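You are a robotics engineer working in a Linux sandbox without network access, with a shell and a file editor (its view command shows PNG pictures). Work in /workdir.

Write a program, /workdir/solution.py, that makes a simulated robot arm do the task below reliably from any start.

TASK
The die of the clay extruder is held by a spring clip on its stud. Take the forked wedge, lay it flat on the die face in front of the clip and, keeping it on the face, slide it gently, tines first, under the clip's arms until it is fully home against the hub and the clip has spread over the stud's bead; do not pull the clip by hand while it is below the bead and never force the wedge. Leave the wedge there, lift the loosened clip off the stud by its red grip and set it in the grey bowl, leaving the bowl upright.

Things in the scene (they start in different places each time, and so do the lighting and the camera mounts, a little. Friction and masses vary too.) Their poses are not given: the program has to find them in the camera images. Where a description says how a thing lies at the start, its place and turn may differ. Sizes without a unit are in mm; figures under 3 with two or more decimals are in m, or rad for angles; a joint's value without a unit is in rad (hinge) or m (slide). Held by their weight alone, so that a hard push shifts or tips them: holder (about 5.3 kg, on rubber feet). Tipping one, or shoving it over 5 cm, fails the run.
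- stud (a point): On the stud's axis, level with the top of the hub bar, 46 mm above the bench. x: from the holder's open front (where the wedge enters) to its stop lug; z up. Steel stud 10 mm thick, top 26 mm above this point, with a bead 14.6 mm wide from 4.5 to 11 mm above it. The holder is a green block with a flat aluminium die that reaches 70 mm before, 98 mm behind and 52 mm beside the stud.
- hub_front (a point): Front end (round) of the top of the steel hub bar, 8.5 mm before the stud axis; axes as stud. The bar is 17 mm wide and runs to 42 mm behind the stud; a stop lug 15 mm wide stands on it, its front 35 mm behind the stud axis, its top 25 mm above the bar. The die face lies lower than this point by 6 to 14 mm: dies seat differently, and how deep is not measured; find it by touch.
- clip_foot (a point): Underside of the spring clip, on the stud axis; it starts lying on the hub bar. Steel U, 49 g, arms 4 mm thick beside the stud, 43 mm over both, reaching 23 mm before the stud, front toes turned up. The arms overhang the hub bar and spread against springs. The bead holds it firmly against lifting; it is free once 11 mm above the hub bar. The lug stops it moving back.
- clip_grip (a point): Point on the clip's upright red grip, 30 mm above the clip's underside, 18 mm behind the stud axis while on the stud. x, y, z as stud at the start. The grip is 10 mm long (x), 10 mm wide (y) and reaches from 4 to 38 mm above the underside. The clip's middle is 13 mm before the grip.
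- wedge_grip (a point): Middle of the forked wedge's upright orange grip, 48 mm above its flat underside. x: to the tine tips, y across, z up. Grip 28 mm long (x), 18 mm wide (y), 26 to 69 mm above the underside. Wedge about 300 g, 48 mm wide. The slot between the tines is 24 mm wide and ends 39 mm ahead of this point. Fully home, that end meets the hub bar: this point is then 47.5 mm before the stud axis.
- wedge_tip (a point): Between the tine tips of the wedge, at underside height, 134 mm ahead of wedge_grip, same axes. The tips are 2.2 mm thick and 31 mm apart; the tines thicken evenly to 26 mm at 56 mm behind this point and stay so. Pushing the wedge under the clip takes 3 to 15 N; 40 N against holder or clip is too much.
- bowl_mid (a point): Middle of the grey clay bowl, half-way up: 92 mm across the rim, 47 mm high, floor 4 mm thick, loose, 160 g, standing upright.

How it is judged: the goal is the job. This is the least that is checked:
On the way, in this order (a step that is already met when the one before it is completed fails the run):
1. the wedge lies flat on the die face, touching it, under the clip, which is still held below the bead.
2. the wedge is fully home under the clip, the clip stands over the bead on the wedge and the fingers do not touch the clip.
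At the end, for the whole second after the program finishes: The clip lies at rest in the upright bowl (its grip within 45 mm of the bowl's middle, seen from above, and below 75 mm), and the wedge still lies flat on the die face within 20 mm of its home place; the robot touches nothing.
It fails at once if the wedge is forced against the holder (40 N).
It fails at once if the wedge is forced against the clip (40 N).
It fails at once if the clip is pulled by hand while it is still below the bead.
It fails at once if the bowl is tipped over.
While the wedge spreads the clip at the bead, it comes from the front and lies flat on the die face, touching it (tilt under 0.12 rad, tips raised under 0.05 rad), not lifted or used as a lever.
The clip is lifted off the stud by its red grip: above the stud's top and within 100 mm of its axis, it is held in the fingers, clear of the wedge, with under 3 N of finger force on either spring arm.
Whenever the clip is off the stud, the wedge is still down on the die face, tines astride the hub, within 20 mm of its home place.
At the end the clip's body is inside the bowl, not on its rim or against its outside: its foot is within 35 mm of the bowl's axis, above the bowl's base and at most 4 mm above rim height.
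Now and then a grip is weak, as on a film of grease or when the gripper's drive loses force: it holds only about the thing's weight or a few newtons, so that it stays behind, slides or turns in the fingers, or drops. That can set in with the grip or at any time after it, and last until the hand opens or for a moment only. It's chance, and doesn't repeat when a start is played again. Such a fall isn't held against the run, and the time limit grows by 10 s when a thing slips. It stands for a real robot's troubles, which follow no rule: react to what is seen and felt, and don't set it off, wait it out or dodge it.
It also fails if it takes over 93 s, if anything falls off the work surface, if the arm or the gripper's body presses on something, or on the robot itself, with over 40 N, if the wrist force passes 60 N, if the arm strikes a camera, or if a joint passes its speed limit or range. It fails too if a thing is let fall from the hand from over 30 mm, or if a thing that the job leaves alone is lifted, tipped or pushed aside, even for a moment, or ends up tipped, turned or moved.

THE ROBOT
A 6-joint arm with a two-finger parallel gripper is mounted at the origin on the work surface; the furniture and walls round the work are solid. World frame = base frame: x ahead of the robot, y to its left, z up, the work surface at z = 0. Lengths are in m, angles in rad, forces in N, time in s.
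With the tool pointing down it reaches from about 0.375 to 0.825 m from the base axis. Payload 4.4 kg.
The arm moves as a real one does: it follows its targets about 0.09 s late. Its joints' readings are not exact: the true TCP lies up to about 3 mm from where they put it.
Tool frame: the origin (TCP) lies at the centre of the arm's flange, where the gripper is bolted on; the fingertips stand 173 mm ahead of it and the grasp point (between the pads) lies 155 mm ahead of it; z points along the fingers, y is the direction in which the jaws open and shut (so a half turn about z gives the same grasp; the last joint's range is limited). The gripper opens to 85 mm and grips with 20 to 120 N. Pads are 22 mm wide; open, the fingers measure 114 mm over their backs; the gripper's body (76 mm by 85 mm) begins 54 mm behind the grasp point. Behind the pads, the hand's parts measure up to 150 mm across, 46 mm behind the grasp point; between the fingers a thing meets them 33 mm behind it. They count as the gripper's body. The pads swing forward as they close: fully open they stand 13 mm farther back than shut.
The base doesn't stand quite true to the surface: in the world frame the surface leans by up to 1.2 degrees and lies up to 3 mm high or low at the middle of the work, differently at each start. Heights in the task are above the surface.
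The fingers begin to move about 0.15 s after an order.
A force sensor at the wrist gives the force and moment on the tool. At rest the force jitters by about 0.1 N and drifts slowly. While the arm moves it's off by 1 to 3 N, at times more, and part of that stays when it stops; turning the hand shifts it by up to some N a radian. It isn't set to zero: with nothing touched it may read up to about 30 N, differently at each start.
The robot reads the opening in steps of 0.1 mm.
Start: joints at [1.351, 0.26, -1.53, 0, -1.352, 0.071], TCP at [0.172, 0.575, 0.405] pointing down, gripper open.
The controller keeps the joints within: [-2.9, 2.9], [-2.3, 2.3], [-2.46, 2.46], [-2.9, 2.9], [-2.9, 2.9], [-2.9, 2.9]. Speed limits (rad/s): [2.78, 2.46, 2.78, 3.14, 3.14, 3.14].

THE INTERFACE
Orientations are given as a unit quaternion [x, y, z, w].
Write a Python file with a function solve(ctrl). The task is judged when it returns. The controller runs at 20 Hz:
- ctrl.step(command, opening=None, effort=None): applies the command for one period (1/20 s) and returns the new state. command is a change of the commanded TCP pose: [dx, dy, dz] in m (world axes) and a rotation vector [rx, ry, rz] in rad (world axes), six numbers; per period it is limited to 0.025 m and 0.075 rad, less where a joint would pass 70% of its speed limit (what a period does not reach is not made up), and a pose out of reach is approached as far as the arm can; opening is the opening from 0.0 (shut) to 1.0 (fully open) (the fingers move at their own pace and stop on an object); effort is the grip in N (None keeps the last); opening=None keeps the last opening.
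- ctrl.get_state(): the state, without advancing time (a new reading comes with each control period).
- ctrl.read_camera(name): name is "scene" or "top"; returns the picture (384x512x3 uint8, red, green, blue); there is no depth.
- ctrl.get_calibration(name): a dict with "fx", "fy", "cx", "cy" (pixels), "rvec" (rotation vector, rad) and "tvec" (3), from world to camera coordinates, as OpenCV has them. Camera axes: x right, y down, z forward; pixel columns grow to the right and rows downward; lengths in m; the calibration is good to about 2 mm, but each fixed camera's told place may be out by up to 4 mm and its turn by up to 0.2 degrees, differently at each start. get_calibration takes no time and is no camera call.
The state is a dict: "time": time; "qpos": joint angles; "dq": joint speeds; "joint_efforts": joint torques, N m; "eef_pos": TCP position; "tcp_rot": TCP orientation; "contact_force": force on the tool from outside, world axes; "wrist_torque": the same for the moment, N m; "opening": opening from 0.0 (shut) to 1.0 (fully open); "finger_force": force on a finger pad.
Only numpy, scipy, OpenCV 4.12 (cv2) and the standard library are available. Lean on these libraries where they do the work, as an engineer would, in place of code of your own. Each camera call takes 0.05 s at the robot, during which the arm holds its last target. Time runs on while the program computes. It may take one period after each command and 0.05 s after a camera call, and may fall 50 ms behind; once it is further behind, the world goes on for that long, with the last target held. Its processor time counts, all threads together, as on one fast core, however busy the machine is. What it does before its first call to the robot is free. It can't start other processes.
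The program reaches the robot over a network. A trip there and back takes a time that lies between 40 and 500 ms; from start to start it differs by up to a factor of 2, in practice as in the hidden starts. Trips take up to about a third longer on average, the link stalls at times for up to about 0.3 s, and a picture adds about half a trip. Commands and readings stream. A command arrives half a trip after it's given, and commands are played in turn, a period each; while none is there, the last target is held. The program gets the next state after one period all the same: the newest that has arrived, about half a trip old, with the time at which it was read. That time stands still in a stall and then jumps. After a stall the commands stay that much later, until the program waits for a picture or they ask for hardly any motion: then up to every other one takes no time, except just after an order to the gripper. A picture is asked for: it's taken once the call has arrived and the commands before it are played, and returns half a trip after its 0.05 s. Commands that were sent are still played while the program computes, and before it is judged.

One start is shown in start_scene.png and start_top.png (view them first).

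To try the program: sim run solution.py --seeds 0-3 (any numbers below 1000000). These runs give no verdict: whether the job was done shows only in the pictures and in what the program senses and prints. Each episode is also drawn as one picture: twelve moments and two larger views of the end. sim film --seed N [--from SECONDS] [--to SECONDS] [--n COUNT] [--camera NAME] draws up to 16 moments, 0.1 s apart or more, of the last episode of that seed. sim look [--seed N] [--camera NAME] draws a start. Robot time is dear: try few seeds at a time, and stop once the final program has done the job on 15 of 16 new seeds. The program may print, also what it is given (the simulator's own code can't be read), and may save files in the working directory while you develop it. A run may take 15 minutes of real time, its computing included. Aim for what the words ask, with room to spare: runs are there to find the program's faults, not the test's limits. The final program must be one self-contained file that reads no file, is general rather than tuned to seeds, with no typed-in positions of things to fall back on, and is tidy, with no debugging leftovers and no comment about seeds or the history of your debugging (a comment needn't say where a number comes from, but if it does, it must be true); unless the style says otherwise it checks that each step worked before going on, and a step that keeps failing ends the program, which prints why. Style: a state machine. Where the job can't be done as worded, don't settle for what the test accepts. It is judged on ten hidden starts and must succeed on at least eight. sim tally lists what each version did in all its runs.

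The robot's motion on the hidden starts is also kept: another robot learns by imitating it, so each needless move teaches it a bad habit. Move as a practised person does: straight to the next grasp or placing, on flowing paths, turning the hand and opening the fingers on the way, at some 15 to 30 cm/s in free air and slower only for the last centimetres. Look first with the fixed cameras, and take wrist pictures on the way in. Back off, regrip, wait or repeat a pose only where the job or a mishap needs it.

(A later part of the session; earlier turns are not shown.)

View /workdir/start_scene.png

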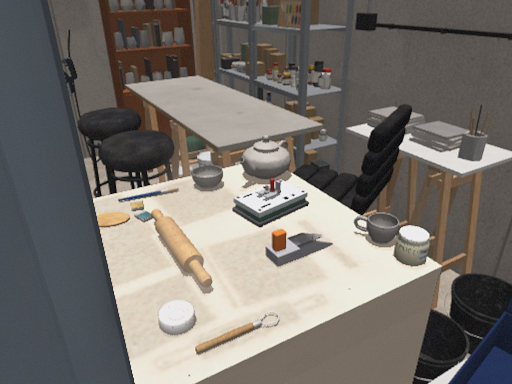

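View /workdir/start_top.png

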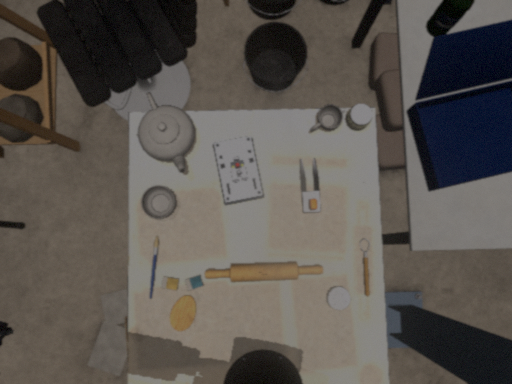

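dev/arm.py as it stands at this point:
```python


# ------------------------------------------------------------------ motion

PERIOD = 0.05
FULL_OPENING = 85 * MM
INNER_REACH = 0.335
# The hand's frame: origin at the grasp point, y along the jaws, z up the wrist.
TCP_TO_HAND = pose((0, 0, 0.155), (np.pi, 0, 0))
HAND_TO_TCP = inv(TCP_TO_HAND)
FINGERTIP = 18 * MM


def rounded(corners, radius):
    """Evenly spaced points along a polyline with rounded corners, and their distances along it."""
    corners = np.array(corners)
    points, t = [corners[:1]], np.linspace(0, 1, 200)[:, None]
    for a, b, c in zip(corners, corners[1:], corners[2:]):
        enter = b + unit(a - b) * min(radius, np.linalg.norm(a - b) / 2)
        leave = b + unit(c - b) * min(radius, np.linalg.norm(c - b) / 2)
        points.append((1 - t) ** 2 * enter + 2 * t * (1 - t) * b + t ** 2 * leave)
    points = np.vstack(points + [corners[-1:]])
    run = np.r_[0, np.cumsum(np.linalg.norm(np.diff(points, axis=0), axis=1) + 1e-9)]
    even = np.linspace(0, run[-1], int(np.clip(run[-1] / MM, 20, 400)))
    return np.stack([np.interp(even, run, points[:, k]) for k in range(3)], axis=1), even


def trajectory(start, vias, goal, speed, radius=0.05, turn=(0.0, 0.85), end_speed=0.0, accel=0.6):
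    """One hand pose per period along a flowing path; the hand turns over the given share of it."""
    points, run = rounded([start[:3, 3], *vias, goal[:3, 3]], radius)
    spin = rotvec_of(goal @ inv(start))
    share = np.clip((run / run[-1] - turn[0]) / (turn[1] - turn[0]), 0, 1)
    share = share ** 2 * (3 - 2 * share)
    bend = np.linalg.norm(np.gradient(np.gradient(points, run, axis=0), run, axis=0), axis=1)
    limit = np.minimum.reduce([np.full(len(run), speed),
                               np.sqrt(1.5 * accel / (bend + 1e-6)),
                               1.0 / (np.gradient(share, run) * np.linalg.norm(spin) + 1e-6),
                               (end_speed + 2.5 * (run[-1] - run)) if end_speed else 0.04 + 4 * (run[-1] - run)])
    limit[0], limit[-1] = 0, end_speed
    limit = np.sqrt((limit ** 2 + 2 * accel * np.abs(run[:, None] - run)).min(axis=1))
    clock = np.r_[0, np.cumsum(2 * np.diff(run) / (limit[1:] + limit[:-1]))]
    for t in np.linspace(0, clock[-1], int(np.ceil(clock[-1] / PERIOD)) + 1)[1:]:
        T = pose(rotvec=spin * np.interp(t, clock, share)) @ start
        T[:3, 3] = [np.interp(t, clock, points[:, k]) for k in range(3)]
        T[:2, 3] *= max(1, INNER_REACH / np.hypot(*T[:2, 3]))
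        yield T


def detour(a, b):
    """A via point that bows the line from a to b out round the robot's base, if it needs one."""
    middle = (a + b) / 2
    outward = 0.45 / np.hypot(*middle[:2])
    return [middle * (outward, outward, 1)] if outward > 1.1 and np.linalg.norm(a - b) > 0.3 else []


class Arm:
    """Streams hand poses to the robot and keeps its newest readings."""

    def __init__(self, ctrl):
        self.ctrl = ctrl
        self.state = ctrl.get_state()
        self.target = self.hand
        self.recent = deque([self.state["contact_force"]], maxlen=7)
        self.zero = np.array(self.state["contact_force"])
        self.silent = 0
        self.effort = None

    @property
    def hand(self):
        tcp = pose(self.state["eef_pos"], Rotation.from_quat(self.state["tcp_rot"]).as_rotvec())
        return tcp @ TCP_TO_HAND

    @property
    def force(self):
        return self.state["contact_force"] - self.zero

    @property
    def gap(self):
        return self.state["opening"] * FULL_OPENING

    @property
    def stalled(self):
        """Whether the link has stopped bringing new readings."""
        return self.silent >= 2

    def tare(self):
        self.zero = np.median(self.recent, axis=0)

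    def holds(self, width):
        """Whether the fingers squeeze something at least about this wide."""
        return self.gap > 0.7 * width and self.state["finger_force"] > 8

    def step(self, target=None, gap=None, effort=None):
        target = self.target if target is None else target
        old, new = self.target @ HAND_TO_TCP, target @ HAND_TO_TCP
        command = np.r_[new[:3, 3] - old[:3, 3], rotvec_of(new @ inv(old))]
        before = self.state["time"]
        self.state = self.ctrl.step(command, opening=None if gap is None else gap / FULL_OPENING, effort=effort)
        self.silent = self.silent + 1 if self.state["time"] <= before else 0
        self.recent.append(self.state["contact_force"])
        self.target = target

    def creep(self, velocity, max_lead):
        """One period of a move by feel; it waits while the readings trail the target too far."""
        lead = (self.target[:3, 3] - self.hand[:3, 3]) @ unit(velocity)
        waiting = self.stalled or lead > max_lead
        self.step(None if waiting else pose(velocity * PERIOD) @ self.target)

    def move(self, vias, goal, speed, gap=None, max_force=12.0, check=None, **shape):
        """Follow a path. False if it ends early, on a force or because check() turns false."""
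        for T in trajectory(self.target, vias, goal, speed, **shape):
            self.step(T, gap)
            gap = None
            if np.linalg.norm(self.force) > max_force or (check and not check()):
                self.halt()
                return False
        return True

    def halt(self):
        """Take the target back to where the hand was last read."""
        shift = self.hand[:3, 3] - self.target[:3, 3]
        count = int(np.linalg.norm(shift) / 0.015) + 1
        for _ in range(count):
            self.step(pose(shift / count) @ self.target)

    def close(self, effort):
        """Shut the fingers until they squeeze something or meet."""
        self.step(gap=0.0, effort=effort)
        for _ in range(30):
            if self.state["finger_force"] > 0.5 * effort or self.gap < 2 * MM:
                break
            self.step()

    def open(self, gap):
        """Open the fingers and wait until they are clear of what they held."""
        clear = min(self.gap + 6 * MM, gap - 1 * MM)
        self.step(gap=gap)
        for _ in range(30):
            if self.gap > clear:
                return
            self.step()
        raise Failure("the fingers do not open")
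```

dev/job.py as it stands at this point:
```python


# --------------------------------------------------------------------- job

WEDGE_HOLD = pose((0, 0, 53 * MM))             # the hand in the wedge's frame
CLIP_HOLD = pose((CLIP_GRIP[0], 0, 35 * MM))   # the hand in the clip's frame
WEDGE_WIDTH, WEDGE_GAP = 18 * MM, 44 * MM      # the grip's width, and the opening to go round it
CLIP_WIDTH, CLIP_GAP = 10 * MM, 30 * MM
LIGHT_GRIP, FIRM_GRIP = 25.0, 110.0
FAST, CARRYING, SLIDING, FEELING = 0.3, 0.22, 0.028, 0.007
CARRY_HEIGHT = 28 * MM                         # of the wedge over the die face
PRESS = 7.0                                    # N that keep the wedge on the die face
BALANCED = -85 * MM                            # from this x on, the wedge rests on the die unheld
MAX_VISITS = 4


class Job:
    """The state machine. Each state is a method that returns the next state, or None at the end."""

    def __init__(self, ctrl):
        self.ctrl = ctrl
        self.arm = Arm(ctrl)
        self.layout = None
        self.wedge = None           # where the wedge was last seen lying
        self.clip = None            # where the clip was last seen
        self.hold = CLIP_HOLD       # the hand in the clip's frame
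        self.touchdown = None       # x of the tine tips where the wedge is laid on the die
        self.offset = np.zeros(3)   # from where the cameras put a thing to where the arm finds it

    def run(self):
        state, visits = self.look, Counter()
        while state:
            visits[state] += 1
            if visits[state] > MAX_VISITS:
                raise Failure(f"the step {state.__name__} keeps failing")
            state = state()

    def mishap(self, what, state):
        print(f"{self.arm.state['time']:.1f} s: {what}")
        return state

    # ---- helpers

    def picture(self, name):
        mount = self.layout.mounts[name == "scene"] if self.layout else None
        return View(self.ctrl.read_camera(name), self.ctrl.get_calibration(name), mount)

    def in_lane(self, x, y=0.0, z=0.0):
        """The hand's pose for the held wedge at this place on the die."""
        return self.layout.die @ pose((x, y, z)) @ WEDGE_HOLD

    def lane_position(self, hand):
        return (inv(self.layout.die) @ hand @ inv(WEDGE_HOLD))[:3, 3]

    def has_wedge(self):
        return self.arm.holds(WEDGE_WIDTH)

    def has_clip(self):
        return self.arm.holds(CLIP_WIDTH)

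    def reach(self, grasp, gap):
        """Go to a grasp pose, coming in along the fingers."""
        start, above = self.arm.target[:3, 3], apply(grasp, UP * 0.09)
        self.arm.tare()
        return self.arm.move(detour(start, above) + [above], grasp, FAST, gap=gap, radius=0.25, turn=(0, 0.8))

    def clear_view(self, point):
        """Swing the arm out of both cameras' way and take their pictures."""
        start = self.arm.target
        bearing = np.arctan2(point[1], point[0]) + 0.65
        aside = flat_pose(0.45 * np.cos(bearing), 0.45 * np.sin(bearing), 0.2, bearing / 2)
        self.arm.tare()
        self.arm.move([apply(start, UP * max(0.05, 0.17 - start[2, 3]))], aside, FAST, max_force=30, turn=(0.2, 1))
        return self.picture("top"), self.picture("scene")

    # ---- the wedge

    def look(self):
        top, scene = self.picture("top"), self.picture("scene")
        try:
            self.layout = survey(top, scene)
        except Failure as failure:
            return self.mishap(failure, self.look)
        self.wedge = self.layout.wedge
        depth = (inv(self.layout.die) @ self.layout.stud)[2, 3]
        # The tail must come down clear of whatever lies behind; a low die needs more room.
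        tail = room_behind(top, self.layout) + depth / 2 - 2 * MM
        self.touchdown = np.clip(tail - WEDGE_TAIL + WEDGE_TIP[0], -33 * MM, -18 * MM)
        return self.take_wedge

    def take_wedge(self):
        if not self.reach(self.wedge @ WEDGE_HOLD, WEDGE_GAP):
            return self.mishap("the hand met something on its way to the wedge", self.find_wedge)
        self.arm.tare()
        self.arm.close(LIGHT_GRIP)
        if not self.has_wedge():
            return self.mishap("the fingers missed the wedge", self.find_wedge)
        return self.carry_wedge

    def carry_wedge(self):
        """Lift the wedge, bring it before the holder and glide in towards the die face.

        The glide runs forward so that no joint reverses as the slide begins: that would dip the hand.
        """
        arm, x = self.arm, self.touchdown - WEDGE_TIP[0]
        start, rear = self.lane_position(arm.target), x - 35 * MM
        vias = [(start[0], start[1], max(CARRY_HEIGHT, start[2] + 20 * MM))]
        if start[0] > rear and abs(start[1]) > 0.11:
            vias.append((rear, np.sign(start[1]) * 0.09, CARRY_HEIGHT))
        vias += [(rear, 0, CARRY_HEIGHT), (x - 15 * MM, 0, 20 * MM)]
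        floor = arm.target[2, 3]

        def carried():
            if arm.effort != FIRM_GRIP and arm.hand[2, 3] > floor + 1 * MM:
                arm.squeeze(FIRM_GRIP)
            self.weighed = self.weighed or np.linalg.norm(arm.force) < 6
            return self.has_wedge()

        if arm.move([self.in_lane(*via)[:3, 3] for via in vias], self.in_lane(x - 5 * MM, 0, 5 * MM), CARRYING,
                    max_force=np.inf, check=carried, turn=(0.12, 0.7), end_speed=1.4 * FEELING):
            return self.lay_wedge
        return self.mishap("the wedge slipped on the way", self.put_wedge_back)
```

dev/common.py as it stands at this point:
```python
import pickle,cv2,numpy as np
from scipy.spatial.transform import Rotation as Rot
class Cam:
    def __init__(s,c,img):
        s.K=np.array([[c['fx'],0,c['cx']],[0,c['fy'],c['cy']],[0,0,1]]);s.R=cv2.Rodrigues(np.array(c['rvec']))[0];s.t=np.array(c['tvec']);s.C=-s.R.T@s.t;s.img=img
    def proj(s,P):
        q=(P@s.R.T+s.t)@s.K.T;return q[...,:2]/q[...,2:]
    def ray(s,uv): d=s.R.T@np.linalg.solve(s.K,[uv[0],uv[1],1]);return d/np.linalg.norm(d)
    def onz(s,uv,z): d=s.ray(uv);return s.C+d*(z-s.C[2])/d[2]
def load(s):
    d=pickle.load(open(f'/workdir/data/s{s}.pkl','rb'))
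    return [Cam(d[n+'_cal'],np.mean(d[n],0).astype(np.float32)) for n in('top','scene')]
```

```bash
cd /workdir; python3 - <<'E'
s=open('dev/arm.py').read()
s=s.replace("        self.effort = None\n","        self.gap_order = FULL_OPENING\n        self.effort = 20.0\n")
s=s.replace("def step(self, target=None, gap=None, effort=None):\n","def step(self, target=None):\n")
s=s.replace("        self.state = self.ctrl.step(command, opening=None if gap is None else gap / FULL_OPENING, effort=effort)\n",
"        self.state = self.ctrl.step(command, **self.orders)\n        self.orders = {}\n")
s=s.replace("        self.gap_order = FULL_OPENING\n        self.effort = 20.0\n","        self.orders = {}\n")
s=s.replace("    def step(self, target=None):\n",'''    def fingers(self, gap, effort):
        """Give the gripper an order, which goes out with the next step."""
        self.orders = {"opening": gap / FULL_OPENING, "effort": effort}

    def step(self, target=None):
''')
a=s.index("    def move(");b=s.index("    def halt(")
s=s[:a]+'''    def move(self, vias, goal, speed, check, **shape):
        """Follow a path; stop and return False as soon as check() is false."""
        for T in trajectory(self.target, vias, goal, speed, **shape):
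            self.step(T)
            if not check():
                self.halt()
                return False
        return True

    def free(self, limit=12.0):
        """Whether the hand meets no obstacle."""
        return np.linalg.norm(self.force) < limit

'''+s[b:]
a=s.index("    def close(")
s=s[:a]+'''    def close(self):
        """Shut the fingers lightly, until they squeeze something or meet."""
        self.fingers(0.0, LIGHT_GRIP)
        for _ in range(25):
            self.step()
            if self.state["finger_force"] > LIGHT_GRIP / 2 or self.gap < 2 * MM:
                break

    def open(self, gap):
        """Open the fingers and wait until they are clear of what they held."""
        clear = min(self.gap + 6 * MM, gap - 1 * MM)
        self.fingers(gap, LIGHT_GRIP)
        for _ in range(30):
            self.step()
            if self.gap > clear:
                return
        raise Failure("the fingers do not open")
'''
s=s.replace("FINGERTIP = 18 * MM\n","FINGERTIP = 18 * MM\nLIGHT_GRIP, FIRM_GRIP = 22.0, 110.0\n")
open('dev/arm.py','w').write(s)
E
cat > dev/job.py <<'E'


# --------------------------------------------------------------------- job

WEDGE_HOLD = pose((0, 0, 53 * MM))             # the hand in the wedge's frame
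CLIP_HOLD = pose((CLIP_GRIP[0], 0, 35 * MM))   # the hand in the clip's frame
WEDGE_WIDTH, WEDGE_GAP = 18 * MM, 44 * MM      # a grip's width, and the opening to go round it
CLIP_WIDTH, CLIP_GAP = 10 * MM, 30 * MM
FAST, CARRYING, SLIDING, FEELING = 0.3, 0.22, 0.028, 0.007   # m/s
CARRY_HEIGHT = 28 * MM                         # of the wedge over the die face
WEDGE_WEIGHT = 3.0
PRESS = 7.0                                    # N that keep the wedge on the die face
BALANCED = -80 * MM                            # from this x on, the wedge rests on the die unheld
MAX_VISITS = 5


class Job:
    """The state machine. Each state is a method that returns the next state, or None at the end."""

    def __init__(self, ctrl):
        self.ctrl = ctrl
        self.arm = Arm(ctrl)
        self.layout = None
        self.wedge = None        # where the wedge was last seen lying
        self.clip = None         # where the clip was last seen
        self.clip_in_hand = None
        self.touchdown = None    # x in the lane at which the wedge is laid on the die
        self.side_error = 0.0    # across the lane: where the arm finds a thing, less where it is seen
        self.released = None     # where in the lane the hand let go of the wedge

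    def run(self):
        state, visits = self.look, Counter()
        while state:
            visits[state] += 1
            if visits[state] > MAX_VISITS:
                raise Failure(f"the step {state.__name__} keeps failing")
            state = state()

    # ---- helpers. The lane is the wedge's way onto the stud, in the die's frame.

    def mishap(self, what, state):
        print(f"{self.arm.state['time']:.1f} s: {what}")
        return state

    def picture(self, name):
        mount = self.layout.mounts[name == "scene"] if self.layout else None
        return View(self.ctrl.read_camera(name), self.ctrl.get_calibration(name), mount)

    def in_lane(self, x, y, z):
        """The hand's pose when the held wedge is at this place in the lane."""
        return self.layout.die @ pose((x, y, z)) @ WEDGE_HOLD

    def lane_place(self, hand):
        """The held wedge's place in the lane for this pose of the hand."""
        return (inv(self.layout.die) @ hand @ inv(WEDGE_HOLD))[:3, 3]

    def lane_vias(self, places):
        return [self.in_lane(*place)[:3, 3] for place in places]

    def reach(self, grasp, gap, **shape):
        """Go to a grasp pose, coming in along the fingers."""
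        arm, above = self.arm, apply(grasp, UP * 0.09)
        arm.tare()
        arm.fingers(gap, LIGHT_GRIP)
        return arm.move(detour(arm.target[:3, 3], above) + [above], grasp, FAST, arm.free,
                        radius=0.25, turn=(0, 0.8), **shape)

    def grip(self, width, gap):
        """Close on a grip; if it is between the fingers but they have no force, grip afresh."""
        self.arm.tare()
        for _ in range(3):
            self.arm.close()
            if self.arm.holds(width):
                return True
            missed = self.arm.gap < 0.7 * width
            self.arm.open(gap)
            if missed:
                break
        return False

    def clear_view(self, point):
        """Swing the arm out of both cameras' way and take their pictures."""
        arm, start = self.arm, self.arm.target
        bearing = np.arctan2(point[1], point[0]) + 0.65
        aside = flat_pose(0.45 * np.cos(bearing), 0.45 * np.sin(bearing), 0.2, bearing / 2)
        arm.move([apply(start, UP * max(0.05, 0.19 - start[2, 3]))], aside, FAST, lambda: arm.free(35), turn=(0.2, 1))
        return self.picture("top"), self.picture("scene")

    # ---- the wedge

    def look(self):
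        top, scene = self.picture("top"), self.picture("scene")
        try:
            self.layout = survey(top, scene)
        except Failure as failure:
            return self.mishap(failure, self.look)
        self.wedge = self.layout.wedge
        # The tail must come down clear of whatever lies behind; a low die needs more room.
        depth = (inv(self.layout.die) @ self.layout.stud)[2, 3]
        tail = room_behind(top, self.layout) + depth / 2 - 2 * MM
        self.touchdown = np.clip(tail - WEDGE_TAIL + WEDGE_TIP[0], -33 * MM, -18 * MM) - WEDGE_TIP[0]
        return self.take_wedge

    def take_wedge(self):
        if not self.reach(self.wedge @ WEDGE_HOLD, WEDGE_GAP):
            return self.mishap("the hand met something on its way to the wedge", self.find_wedge)
        if not self.grip(WEDGE_WIDTH, WEDGE_GAP):
            return self.mishap("the fingers did not get the wedge", self.find_wedge)
        x, y, _ = apply(inv(self.layout.die) @ self.wedge, WEDGE_TIP)
        if x > -28 * MM and abs(y) < 25 * MM:
            self.draw_back(x - WEDGE_TIP[0] - self.touchdown)
        return self.carry_wedge

    def carry_wedge(self):
        """Lift the wedge, bring it before the holder and glide in towards the die face.

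        The glide runs forward, because a joint that reversed as the slide began would dip the hand.
        """
        arm, x = self.arm, self.touchdown
        start, rear = self.lane_place(arm.target), x - 35 * MM
        vias = [(start[0], start[1], max(CARRY_HEIGHT, start[2] + 20 * MM))]
        if start[0] > rear and abs(start[1]) > 0.11:
            vias.append((rear, np.sign(start[1]) * 0.09, CARRY_HEIGHT))
        vias += [(rear, 0, CARRY_HEIGHT), (x - 15 * MM, 0, 20 * MM)]
        lifted = False

        def carried():
            nonlocal lifted
            height = self.lane_place(arm.hand)[2]
            if not lifted and height > start[2] + 2 * MM:
                lifted = True
                arm.fingers(0.0, FIRM_GRIP)
            if height > CARRY_HEIGHT - 6 * MM:
                arm.tare()
            return arm.holds(WEDGE_WIDTH) and (arm.free(9) or not lifted)

        if arm.move(self.lane_vias(vias), self.in_lane(x - 5 * MM, 0, 5 * MM), CARRYING, carried,
                    turn=(0.12, 0.7), end_speed=1.4 * FEELING):
            return self.lay_wedge
        return self.mishap("the wedge slipped on the way", self.put_wedge_back)

    def lay_wedge(self):
        """Feel for the die face. Meeting it far from its seen height means the wedge has slipped."""
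        arm, axes = self.arm, self.layout.die[:3, :3]
        if arm.force[2] < 2:
            arm.tare()
        for _ in range(80):
            height = self.lane_place(arm.hand)[2]
            if not arm.holds(WEDGE_WIDTH) or height < -7 * MM:
                break
            if arm.force[2] > 2:
                print('touch', self.lane_place(arm.hand) * 1e3, self.touchdown * 1e3 + 134)  #DBG
                return self.slide_wedge
            arm.creep(axes @ (FEELING, 0, -FEELING), 4.5 * MM)
        return self.mishap("the wedge did not meet the die face firmly", self.put_wedge_back)

    def slide_wedge(self):
        """Push the wedge home, pressing it lightly on the face and giving way sideways to the hub."""
        arm, axes = self.arm, self.layout.die[:3, :3]
        face, speed, firm_at = self.lane_place(arm.hand)[2], FEELING, -np.inf
        for _ in range(400):
            x, _, z = self.lane_place(arm.hand)
            ahead, side, up = arm.force @ axes
            if not arm.holds(WEDGE_WIDTH) or z < face - 3.5 * MM or x > WEDGE_HOME + 6 * MM:
                break
            if x > WEDGE_HOME - 12 * MM and -ahead > 3 + 0.5 * max(up, PRESS):
                print('home', self.lane_place(arm.hand) * 1e3)  #DBG
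                return self.release_wedge
            if -ahead > 24 or abs(side) > 20:
                return self.mishap("the wedge is jammed", self.unjam_wedge)
            if up > WEDGE_WEIGHT + 2:
                firm_at = x
            wanted = min(SLIDING * np.clip(2 - max(-ahead / 9, abs(side) / 4), 0.3, 1),
                         FEELING + 1.8 * max(WEDGE_HOME - 9 * MM - x, 0))
            speed = min(wanted, speed + 0.04 * PERIOD)
            astride = x + WEDGE_TIP[0] > -14 * MM
            sideways = astride * np.clip(side - np.clip(side, -1.5, 1.5), -8, 8) * MM
            excess = up - PRESS
            rise = np.clip(excess * (0.45 if excess < 0 else 0.2), -3.5, 3.5) * MM
            arm.creep(axes @ (speed, sideways, rise), 4 * MM + 0.3 * speed)
        # Well over the bead the wedge slides easily, and can be let go of once it is balanced.
        if firm_at + WEDGE_TIP[0] > 30 * MM:
            return self.mishap("the wedge slipped in the fingers", self.balance_wedge)
        return self.mishap("the wedge slipped before the clip was over the bead", self.withdraw_wedge)

    def release_wedge(self):
        """Let go and move over the clip."""
        arm = self.arm
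        arm.open(WEDGE_GAP - 6 * MM)
        self.released = self.lane_place(arm.hand)
        over = self.layout.die @ pose((0, self.released[1], WEDGE_THICKNESS + 38 * MM)) @ CLIP_HOLD
        if not arm.move([apply(arm.target, np.array([5, 0, 40]) * MM)], over, CARRYING, lambda: arm.free(25)):
            raise Failure("the hand is caught on the wedge")
        return self.inspect

    def inspect(self):
        """See that the wedge is home and the clip stands on it, over the bead."""
        scene, die = self.picture("scene"), self.layout.die
        x = self.released[0]
        orange = scene.blob_near("orange", apply(die, WEDGE_GRIP + (x, 0, 0)), 0.04)
        if orange is None:
            return self.mishap("the wedge is not on the die", self.find_wedge)
        seen = apply(inv(die), scene.at_height(orange, apply(die, WEDGE_GRIP + (x, 0, 0))[2]))
        wedge = refine([scene], ORANGE_POST, die @ pose((seen[0], seen[1], 0)), (5 * MM, 5 * MM, 0, 0, 0, 0))
        x, y, _ = (inv(die) @ wedge)[:3, 3]
        print('seen', x * 1e3, y * 1e3, 'rel', self.released * 1e3)  #DBG
        if abs(y) > 7 * MM:
            return self.mishap("the wedge does not lie flat astride the hub", self.find_wedge)
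        self.wedge, self.side_error = wedge, self.released[1] - y
        if x < WEDGE_HOME - 3.5 * MM:
            return self.mishap("the wedge is not home yet", self.regrip_wedge)
        self.clip = die @ pose(UP * WEDGE_THICKNESS)
        if scene.blob_near("red", apply(self.clip, CLIP_GRIP), 0.025) is None:
            return self.mishap("the clip is not on the stud", self.find_clip)
        x, _, z = (inv(self.clip) @ refine([scene], RED_POST, self.clip, (3 * MM, 0.5 * MM, 8 * MM, 0, 0.03, 0),
                                           (5, 3, 1.5)))[:3, 3]
        print('clip', x * 1e3, z * 1e3)  #DBG
        if z < -5 * MM:
            return self.mishap("the clip is not over the bead yet", self.regrip_wedge)
        self.clip = self.clip @ pose((x, self.side_error, 0))
        return self.take_clip

    # ---- the clip

    def take_clip(self):
        arm, grasp = self.arm, self.clip @ CLIP_HOLD
        arm.tare()
        arm.fingers(CLIP_GAP, LIGHT_GRIP)
        if not arm.move([], grasp, CARRYING, arm.free) or not self.grip(CLIP_WIDTH, CLIP_GAP):
            return self.mishap("the fingers did not get the clip", self.find_clip)
        self.clip_in_hand = inv(CLIP_HOLD)
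        return self.carry_clip

    def carry_clip(self):
        """Lift the clip straight up, leave the holder sideways and come down into the bowl."""
        arm, stud, bowl = self.arm, self.layout.stud, self.layout.bowl
        start = arm.target[:3, 3]
        goal = arm.target.copy()
        clip = goal @ self.clip_in_hand
        if tilt_of(clip) < 0.8:
            goal = bowl @ flat_pose(0, 0, 0, yaw_of(clip)) @ inv(self.clip_in_hand)
        corners = apply(goal @ self.clip_in_hand, CLIP.corners)
        underside = np.r_[(corners.min(axis=0) + corners.max(axis=0))[:2] / 2, corners[:, 2].min()]
        goal = pose(apply(bowl, UP * (BOWL_FLOOR + 10 * MM)) - underside) @ goal
        over_bowl = goal[:3, 3] + UP * 0.068
        x, y, _ = apply(inv(stud), start)
        side = apply(inv(stud), over_bowl)[1]
        on_stud = np.hypot(x - CLIP_GRIP[0], y) < 15 * MM
        rise = 38 * MM if on_stud else max(38 * MM, stud[2, 3] + 0.11 - start[2])
        vias = [start + stud[:3, 2] * rise]
        if on_stud:
            vias.append(vias[0] + stud[:3, 1] * np.sign(side) * 0.06)

        def carried():
            height = arm.hand[2, 3] - start[2]
            if on_stud and abs(height) < 10 * MM and arm.force[2] < -12:
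                return False
            return arm.holds(CLIP_WIDTH) and (arm.free(15) or abs(height) < 5 * MM)

        if arm.move(vias + [over_bowl], goal, CARRYING, carried, end_speed=2 * FEELING):
            return self.set_clip
        return self.mishap("the clip slipped or caught on the way", self.put_clip_down)

    def set_clip(self):
        """Lower the clip until the bowl bears it, let go and draw back."""
        arm = self.arm
        if arm.free(3):
            arm.tare()
        start = arm.target[2, 3]
        for _ in range(60):
            if arm.force[2] > 1.5 or arm.target[2, 3] < start - 16 * MM:
                break
            arm.creep(-UP * 1.5 * FEELING, 5 * MM)
        print('set', (arm.hand[2, 3] - start) * 1e3, arm.force)  #DBG
        arm.open(CLIP_GAP - 6 * MM)
        arm.move([], pose(UP * 0.075) @ arm.target, CARRYING, lambda: arm.free(30))
        return self.confirm

    def confirm(self):
        if self.picture("scene").blob_near("red", apply(self.layout.bowl, UP * 0.035), 0.025) is None:
            return self.mishap("the clip does not show in the bowl", self.find_clip)
        return None

    # ---- recovery

    def draw_back(self, distance):
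        """Pull the held wedge back along the lane, out from under the clip."""
        arm = self.arm
        goal = pose(self.layout.die[:3, :3] @ (-distance, 0, 2 * MM)) @ arm.target
        arm.move([], goal, 0.05, lambda: arm.free(30))

    def unjam_wedge(self):
        arm, axes = self.arm, self.layout.die[:3, :3]
        if self.lane_place(arm.hand)[0] > BALANCED:
            return self.release_wedge
        sideways = np.sign((arm.force @ axes)[1]) * 3 * MM
        arm.halt()
        self.draw_back(self.lane_place(arm.target)[0] - self.touchdown)
        arm.move([], pose(axes @ (0, sideways, 2 * MM)) @ arm.target, 0.03, arm.free)
        return self.lay_wedge

    def withdraw_wedge(self):
        self.arm.halt()
        if self.arm.gap > 0.7 * WEDGE_WIDTH:
            self.draw_back(self.lane_place(self.arm.target)[0] - self.touchdown)
        return self.put_wedge_back

    def balance_wedge(self):
        """Ease the loosely held wedge on until it will rest on the die by itself."""
        arm = self.arm
        x, y, z = self.lane_place(arm.hand)
        if x < BALANCED + 10 * MM:
            arm.move([], self.in_lane(BALANCED + 12 * MM, y, z), SLIDING, lambda: arm.free(20))
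        return self.release_wedge

    def regrip_wedge(self):
        """Take the wedge again where it lies on the die."""
        arm = self.arm
        x, y, _ = (inv(self.layout.die) @ self.wedge)[:3, 3]
        grasp = self.in_lane(x, y + self.side_error, 0)
        arm.tare()
        arm.fingers(WEDGE_GAP, LIGHT_GRIP)
        if not (arm.move([apply(grasp, np.array([-15, 0, 45]) * MM), apply(grasp, np.array([-15, 0, 8]) * MM)],
                         grasp, CARRYING, arm.free) and self.grip(WEDGE_WIDTH, WEDGE_GAP)):
            return self.mishap("the fingers did not get the wedge", self.find_wedge)
        arm.zero = arm.zero - UP * WEDGE_WEIGHT
        arm.fingers(0.0, FIRM_GRIP / 2)
        return self.slide_wedge

    def put_wedge_back(self):
        """Set a wedge that is still between the fingers down where it first lay."""
        arm, grasp = self.arm, self.layout.wedge @ WEDGE_HOLD

        def between():
            return arm.gap > 0.7 * WEDGE_WIDTH

        if between():
            here, there = self.lane_place(arm.target), self.lane_place(grasp)
            vias = []
            if np.linalg.norm((here - there)[:2]) > 0.03:
                height, rear = CARRY_HEIGHT + 10 * MM, self.touchdown - 35 * MM
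                vias = [(here[0], here[1], height), (there[0], there[1], height)]
                if abs(here[1]) < 0.09 and there[0] > rear:
                    vias[1:1] = [(rear, here[1], height), (rear, np.sign(there[1]) * 0.09, height)]
            arm.move(self.lane_vias(vias), pose(UP * 0.02) @ grasp, 0.15, lambda: between() and arm.free(25))
            arm.fingers(0.0, LIGHT_GRIP)
            for _ in range(60):
                if not between() or arm.force[2] > 10 or arm.target[2, 3] < grasp[2, 3] + 1 * MM:
                    break
                arm.creep(-UP * 2 * FEELING, 6 * MM)
        arm.open(WEDGE_GAP)
        return self.find_wedge

    def find_wedge(self):
        top, scene = self.clear_view(self.arm.target[:3, 3])
        try:
            self.wedge = locate_wedge(top, scene, self.layout.bench)
        except Failure as failure:
            return self.mishap(failure, self.find_wedge)
        local = inv(self.layout.die) @ self.wedge
        print('found', local[:3, 3] * 1e3, rotvec_of(local))  #DBG
        if tilt_of(local) > 0.9:
            raise Failure("the wedge has fallen on its side")
        if tilt_of(local) < 0.08 and local[0, 3] > -0.105 and np.abs(local[1:3, 3]).max() < 7 * MM:
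            return self.regrip_wedge
        return self.take_wedge

    def put_clip_down(self):
        """Lower a clip that is still between the fingers until something bears it, and let go."""
        arm = self.arm
        for _ in range(200):
            if arm.gap < 0.7 * CLIP_WIDTH or arm.force[2] > 2 or arm.hand[2, 3] < FINGERTIP + 8 * MM:
                break
            arm.creep(-UP * 2 * FEELING, 6 * MM)
        arm.open(CLIP_GAP)
        return self.find_clip

    def find_clip(self):
        top, scene = self.clear_view(self.arm.target[:3, 3])
        grip = find_grip(top, scene, "red")
        in_bowl = top.blob_near("red", apply(self.layout.bowl, UP * 0.025), 0.036) is not None
        if in_bowl and (grip is None or grip[2] < self.layout.bowl[2, 3] + 0.055):
            return None
        if grip is None:
            return self.mishap("the clip is not to be seen", self.find_clip)
        self.clip = locate_clip(top, scene, grip)
        print('found clip', (inv(self.layout.die) @ self.clip)[:3, 3] * 1e3, rotvec_of(self.clip))  #DBG
        return self.retake_clip

    def retake_clip(self):
        """Grasp the clip's grip from above: along it if it stands, across it if it lies."""
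        clip = self.clip
        if tilt_of(clip) < 0.6:
            grasp = clip @ CLIP_HOLD
        else:
            x, y, z = apply(clip, CLIP_GRIP - UP * 4 * MM)
            floor = apply(clip, CLIP.corners)[:, 2].min()
            grasp = flat_pose(x, y, max(z + 8 * MM, floor + FINGERTIP + 5 * MM), np.arctan2(clip[1, 2], clip[0, 2]))
        if grasp[0, 0] < 0:
            grasp = grasp @ pose(rotvec=(0, 0, np.pi))
        if not self.reach(grasp, CLIP_GAP, end_speed=FEELING) or not self.grip(CLIP_WIDTH, CLIP_GAP):
            return self.mishap("the fingers did not get the clip", self.find_clip)
        self.clip_in_hand = inv(grasp) @ clip
        return self.carry_clip


def solve(ctrl):
    try:
        Job(ctrl).run()
        print("done: the clip is in the bowl")
    except Failure as failure:
        print(f"stopped: {failure}")
E
cat > dev/build.sh <<'E'
cd /workdir
cat dev/head.py dev/vision.py dev/arm.py dev/job.py | grep -v '#DBG' > solution.py
cat dev/head.py dev/vision.py dev/arm.py dev/job.py dev/rec.py | sed 's/^            state = state()/            _TAG[0] = state.__name__; state = state()/' > t.py
E
sed -i 's/^_TAG=\[.*/_TAG=[""]; np.set_printoptions(precision=1,suppress=True)/' dev/rec.py
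sh dev/build.sh; python3 - <<'E'
import pickle,numpy as np
from solution import *
for s in range(12):
    d=pickle.load(open(f'/workdir/data/s{s}.pkl','rb'))
    top,sc=[View(d[n][0],d[n+'_cal']) for n in('top','scene')];L=survey(top,sc)
    import time;t=time.time();W=locate_wedge(top,sc,L.bench);t1=time.time();C=locate_clip(top,sc,find_grip(top,sc,'red'));t2=time.time()
    print(s,round(room_behind(top,L)*1e3+153),((inv(L.wedge)@W)[:3,3]*1e3).round(1),rotvec_of(inv(L.wedge)@W).round(3),((inv(L.stud)@C)[:3,3]*1e3).round(1),rotvec_of(inv(L.stud)@C).round(2),round(t1-t,2),round(t2-t1,2))
E
```

```text
0 -41 [-0. -0.  0.] [ 0.  0. -0.] [ 0.  -2.5  1.1] [-0.13 -0.02 -0.05] 0.46 0.17
1 -29 [-0.  0. -0.] [-0. -0. -0.] [32.6 15.1  1.7] [ 0.12  0.02 -2.33] 0.46 0.17
2 -87 [-0.1 -0.  -0. ] [-0.  0. -0.] [0.  0.1 1.7] [-0.07 -0.   -0.09] 0.45 0.17
3 -74 [0. 0. 0.] [ 0. -0. -0.] [ 1.2  1.1 -3.6] [ 0.08 -0.06  0.05] 0.47 0.17
4 -87 [-0.1  0.1  0. ] [-0.     0.    -0.001] [26.2 16.4  0.2] [ 0.01  0.04 -2.08] 0.45 0.16
5 -87 [-0.  -0.1  0. ] [-0.     0.     0.001] [ 1.1  1.9 -1.6] [ 0.07 -0.05 -0.03] 0.47 0.18
6 -87 [ 0.1 -0.   0. ] [-0.     0.     0.001] [28.  17.2 -1.1] [ 0.07 -0.03 -2.06] 0.47 0.18
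7 -45 [-0.  0. -0.] [ 0.  0. -0.] [ 1.1  1.  -2.3] [ 0.12 -0.04  0.08] 0.48 0.17
8 -25 [-0.   0.1  0. ] [ 0.    -0.    -0.001] [30.8 13.6  2. ] [ 0.06 -0.04 -2.28] 0.47 0.17
9 -87 [ 0.  -0.2  0. ] [ 0.    -0.     0.001] [34.7 15.1  2.2] [ 0.17  0.03 -2.37] 0.48 0.17
10 -63 [0. 0. 0.] [-0.     0.    -0.001] [0.5 0.6 1.5] [-0.08  0.   -0.07] 0.49 0.18
11 -87 [ 0. -0. -0.] [ 0. -0. -0.] [ 4.  -7.7 -2. ] [ 0.09 -0.08  0.6 ] 0.47 0.17
```

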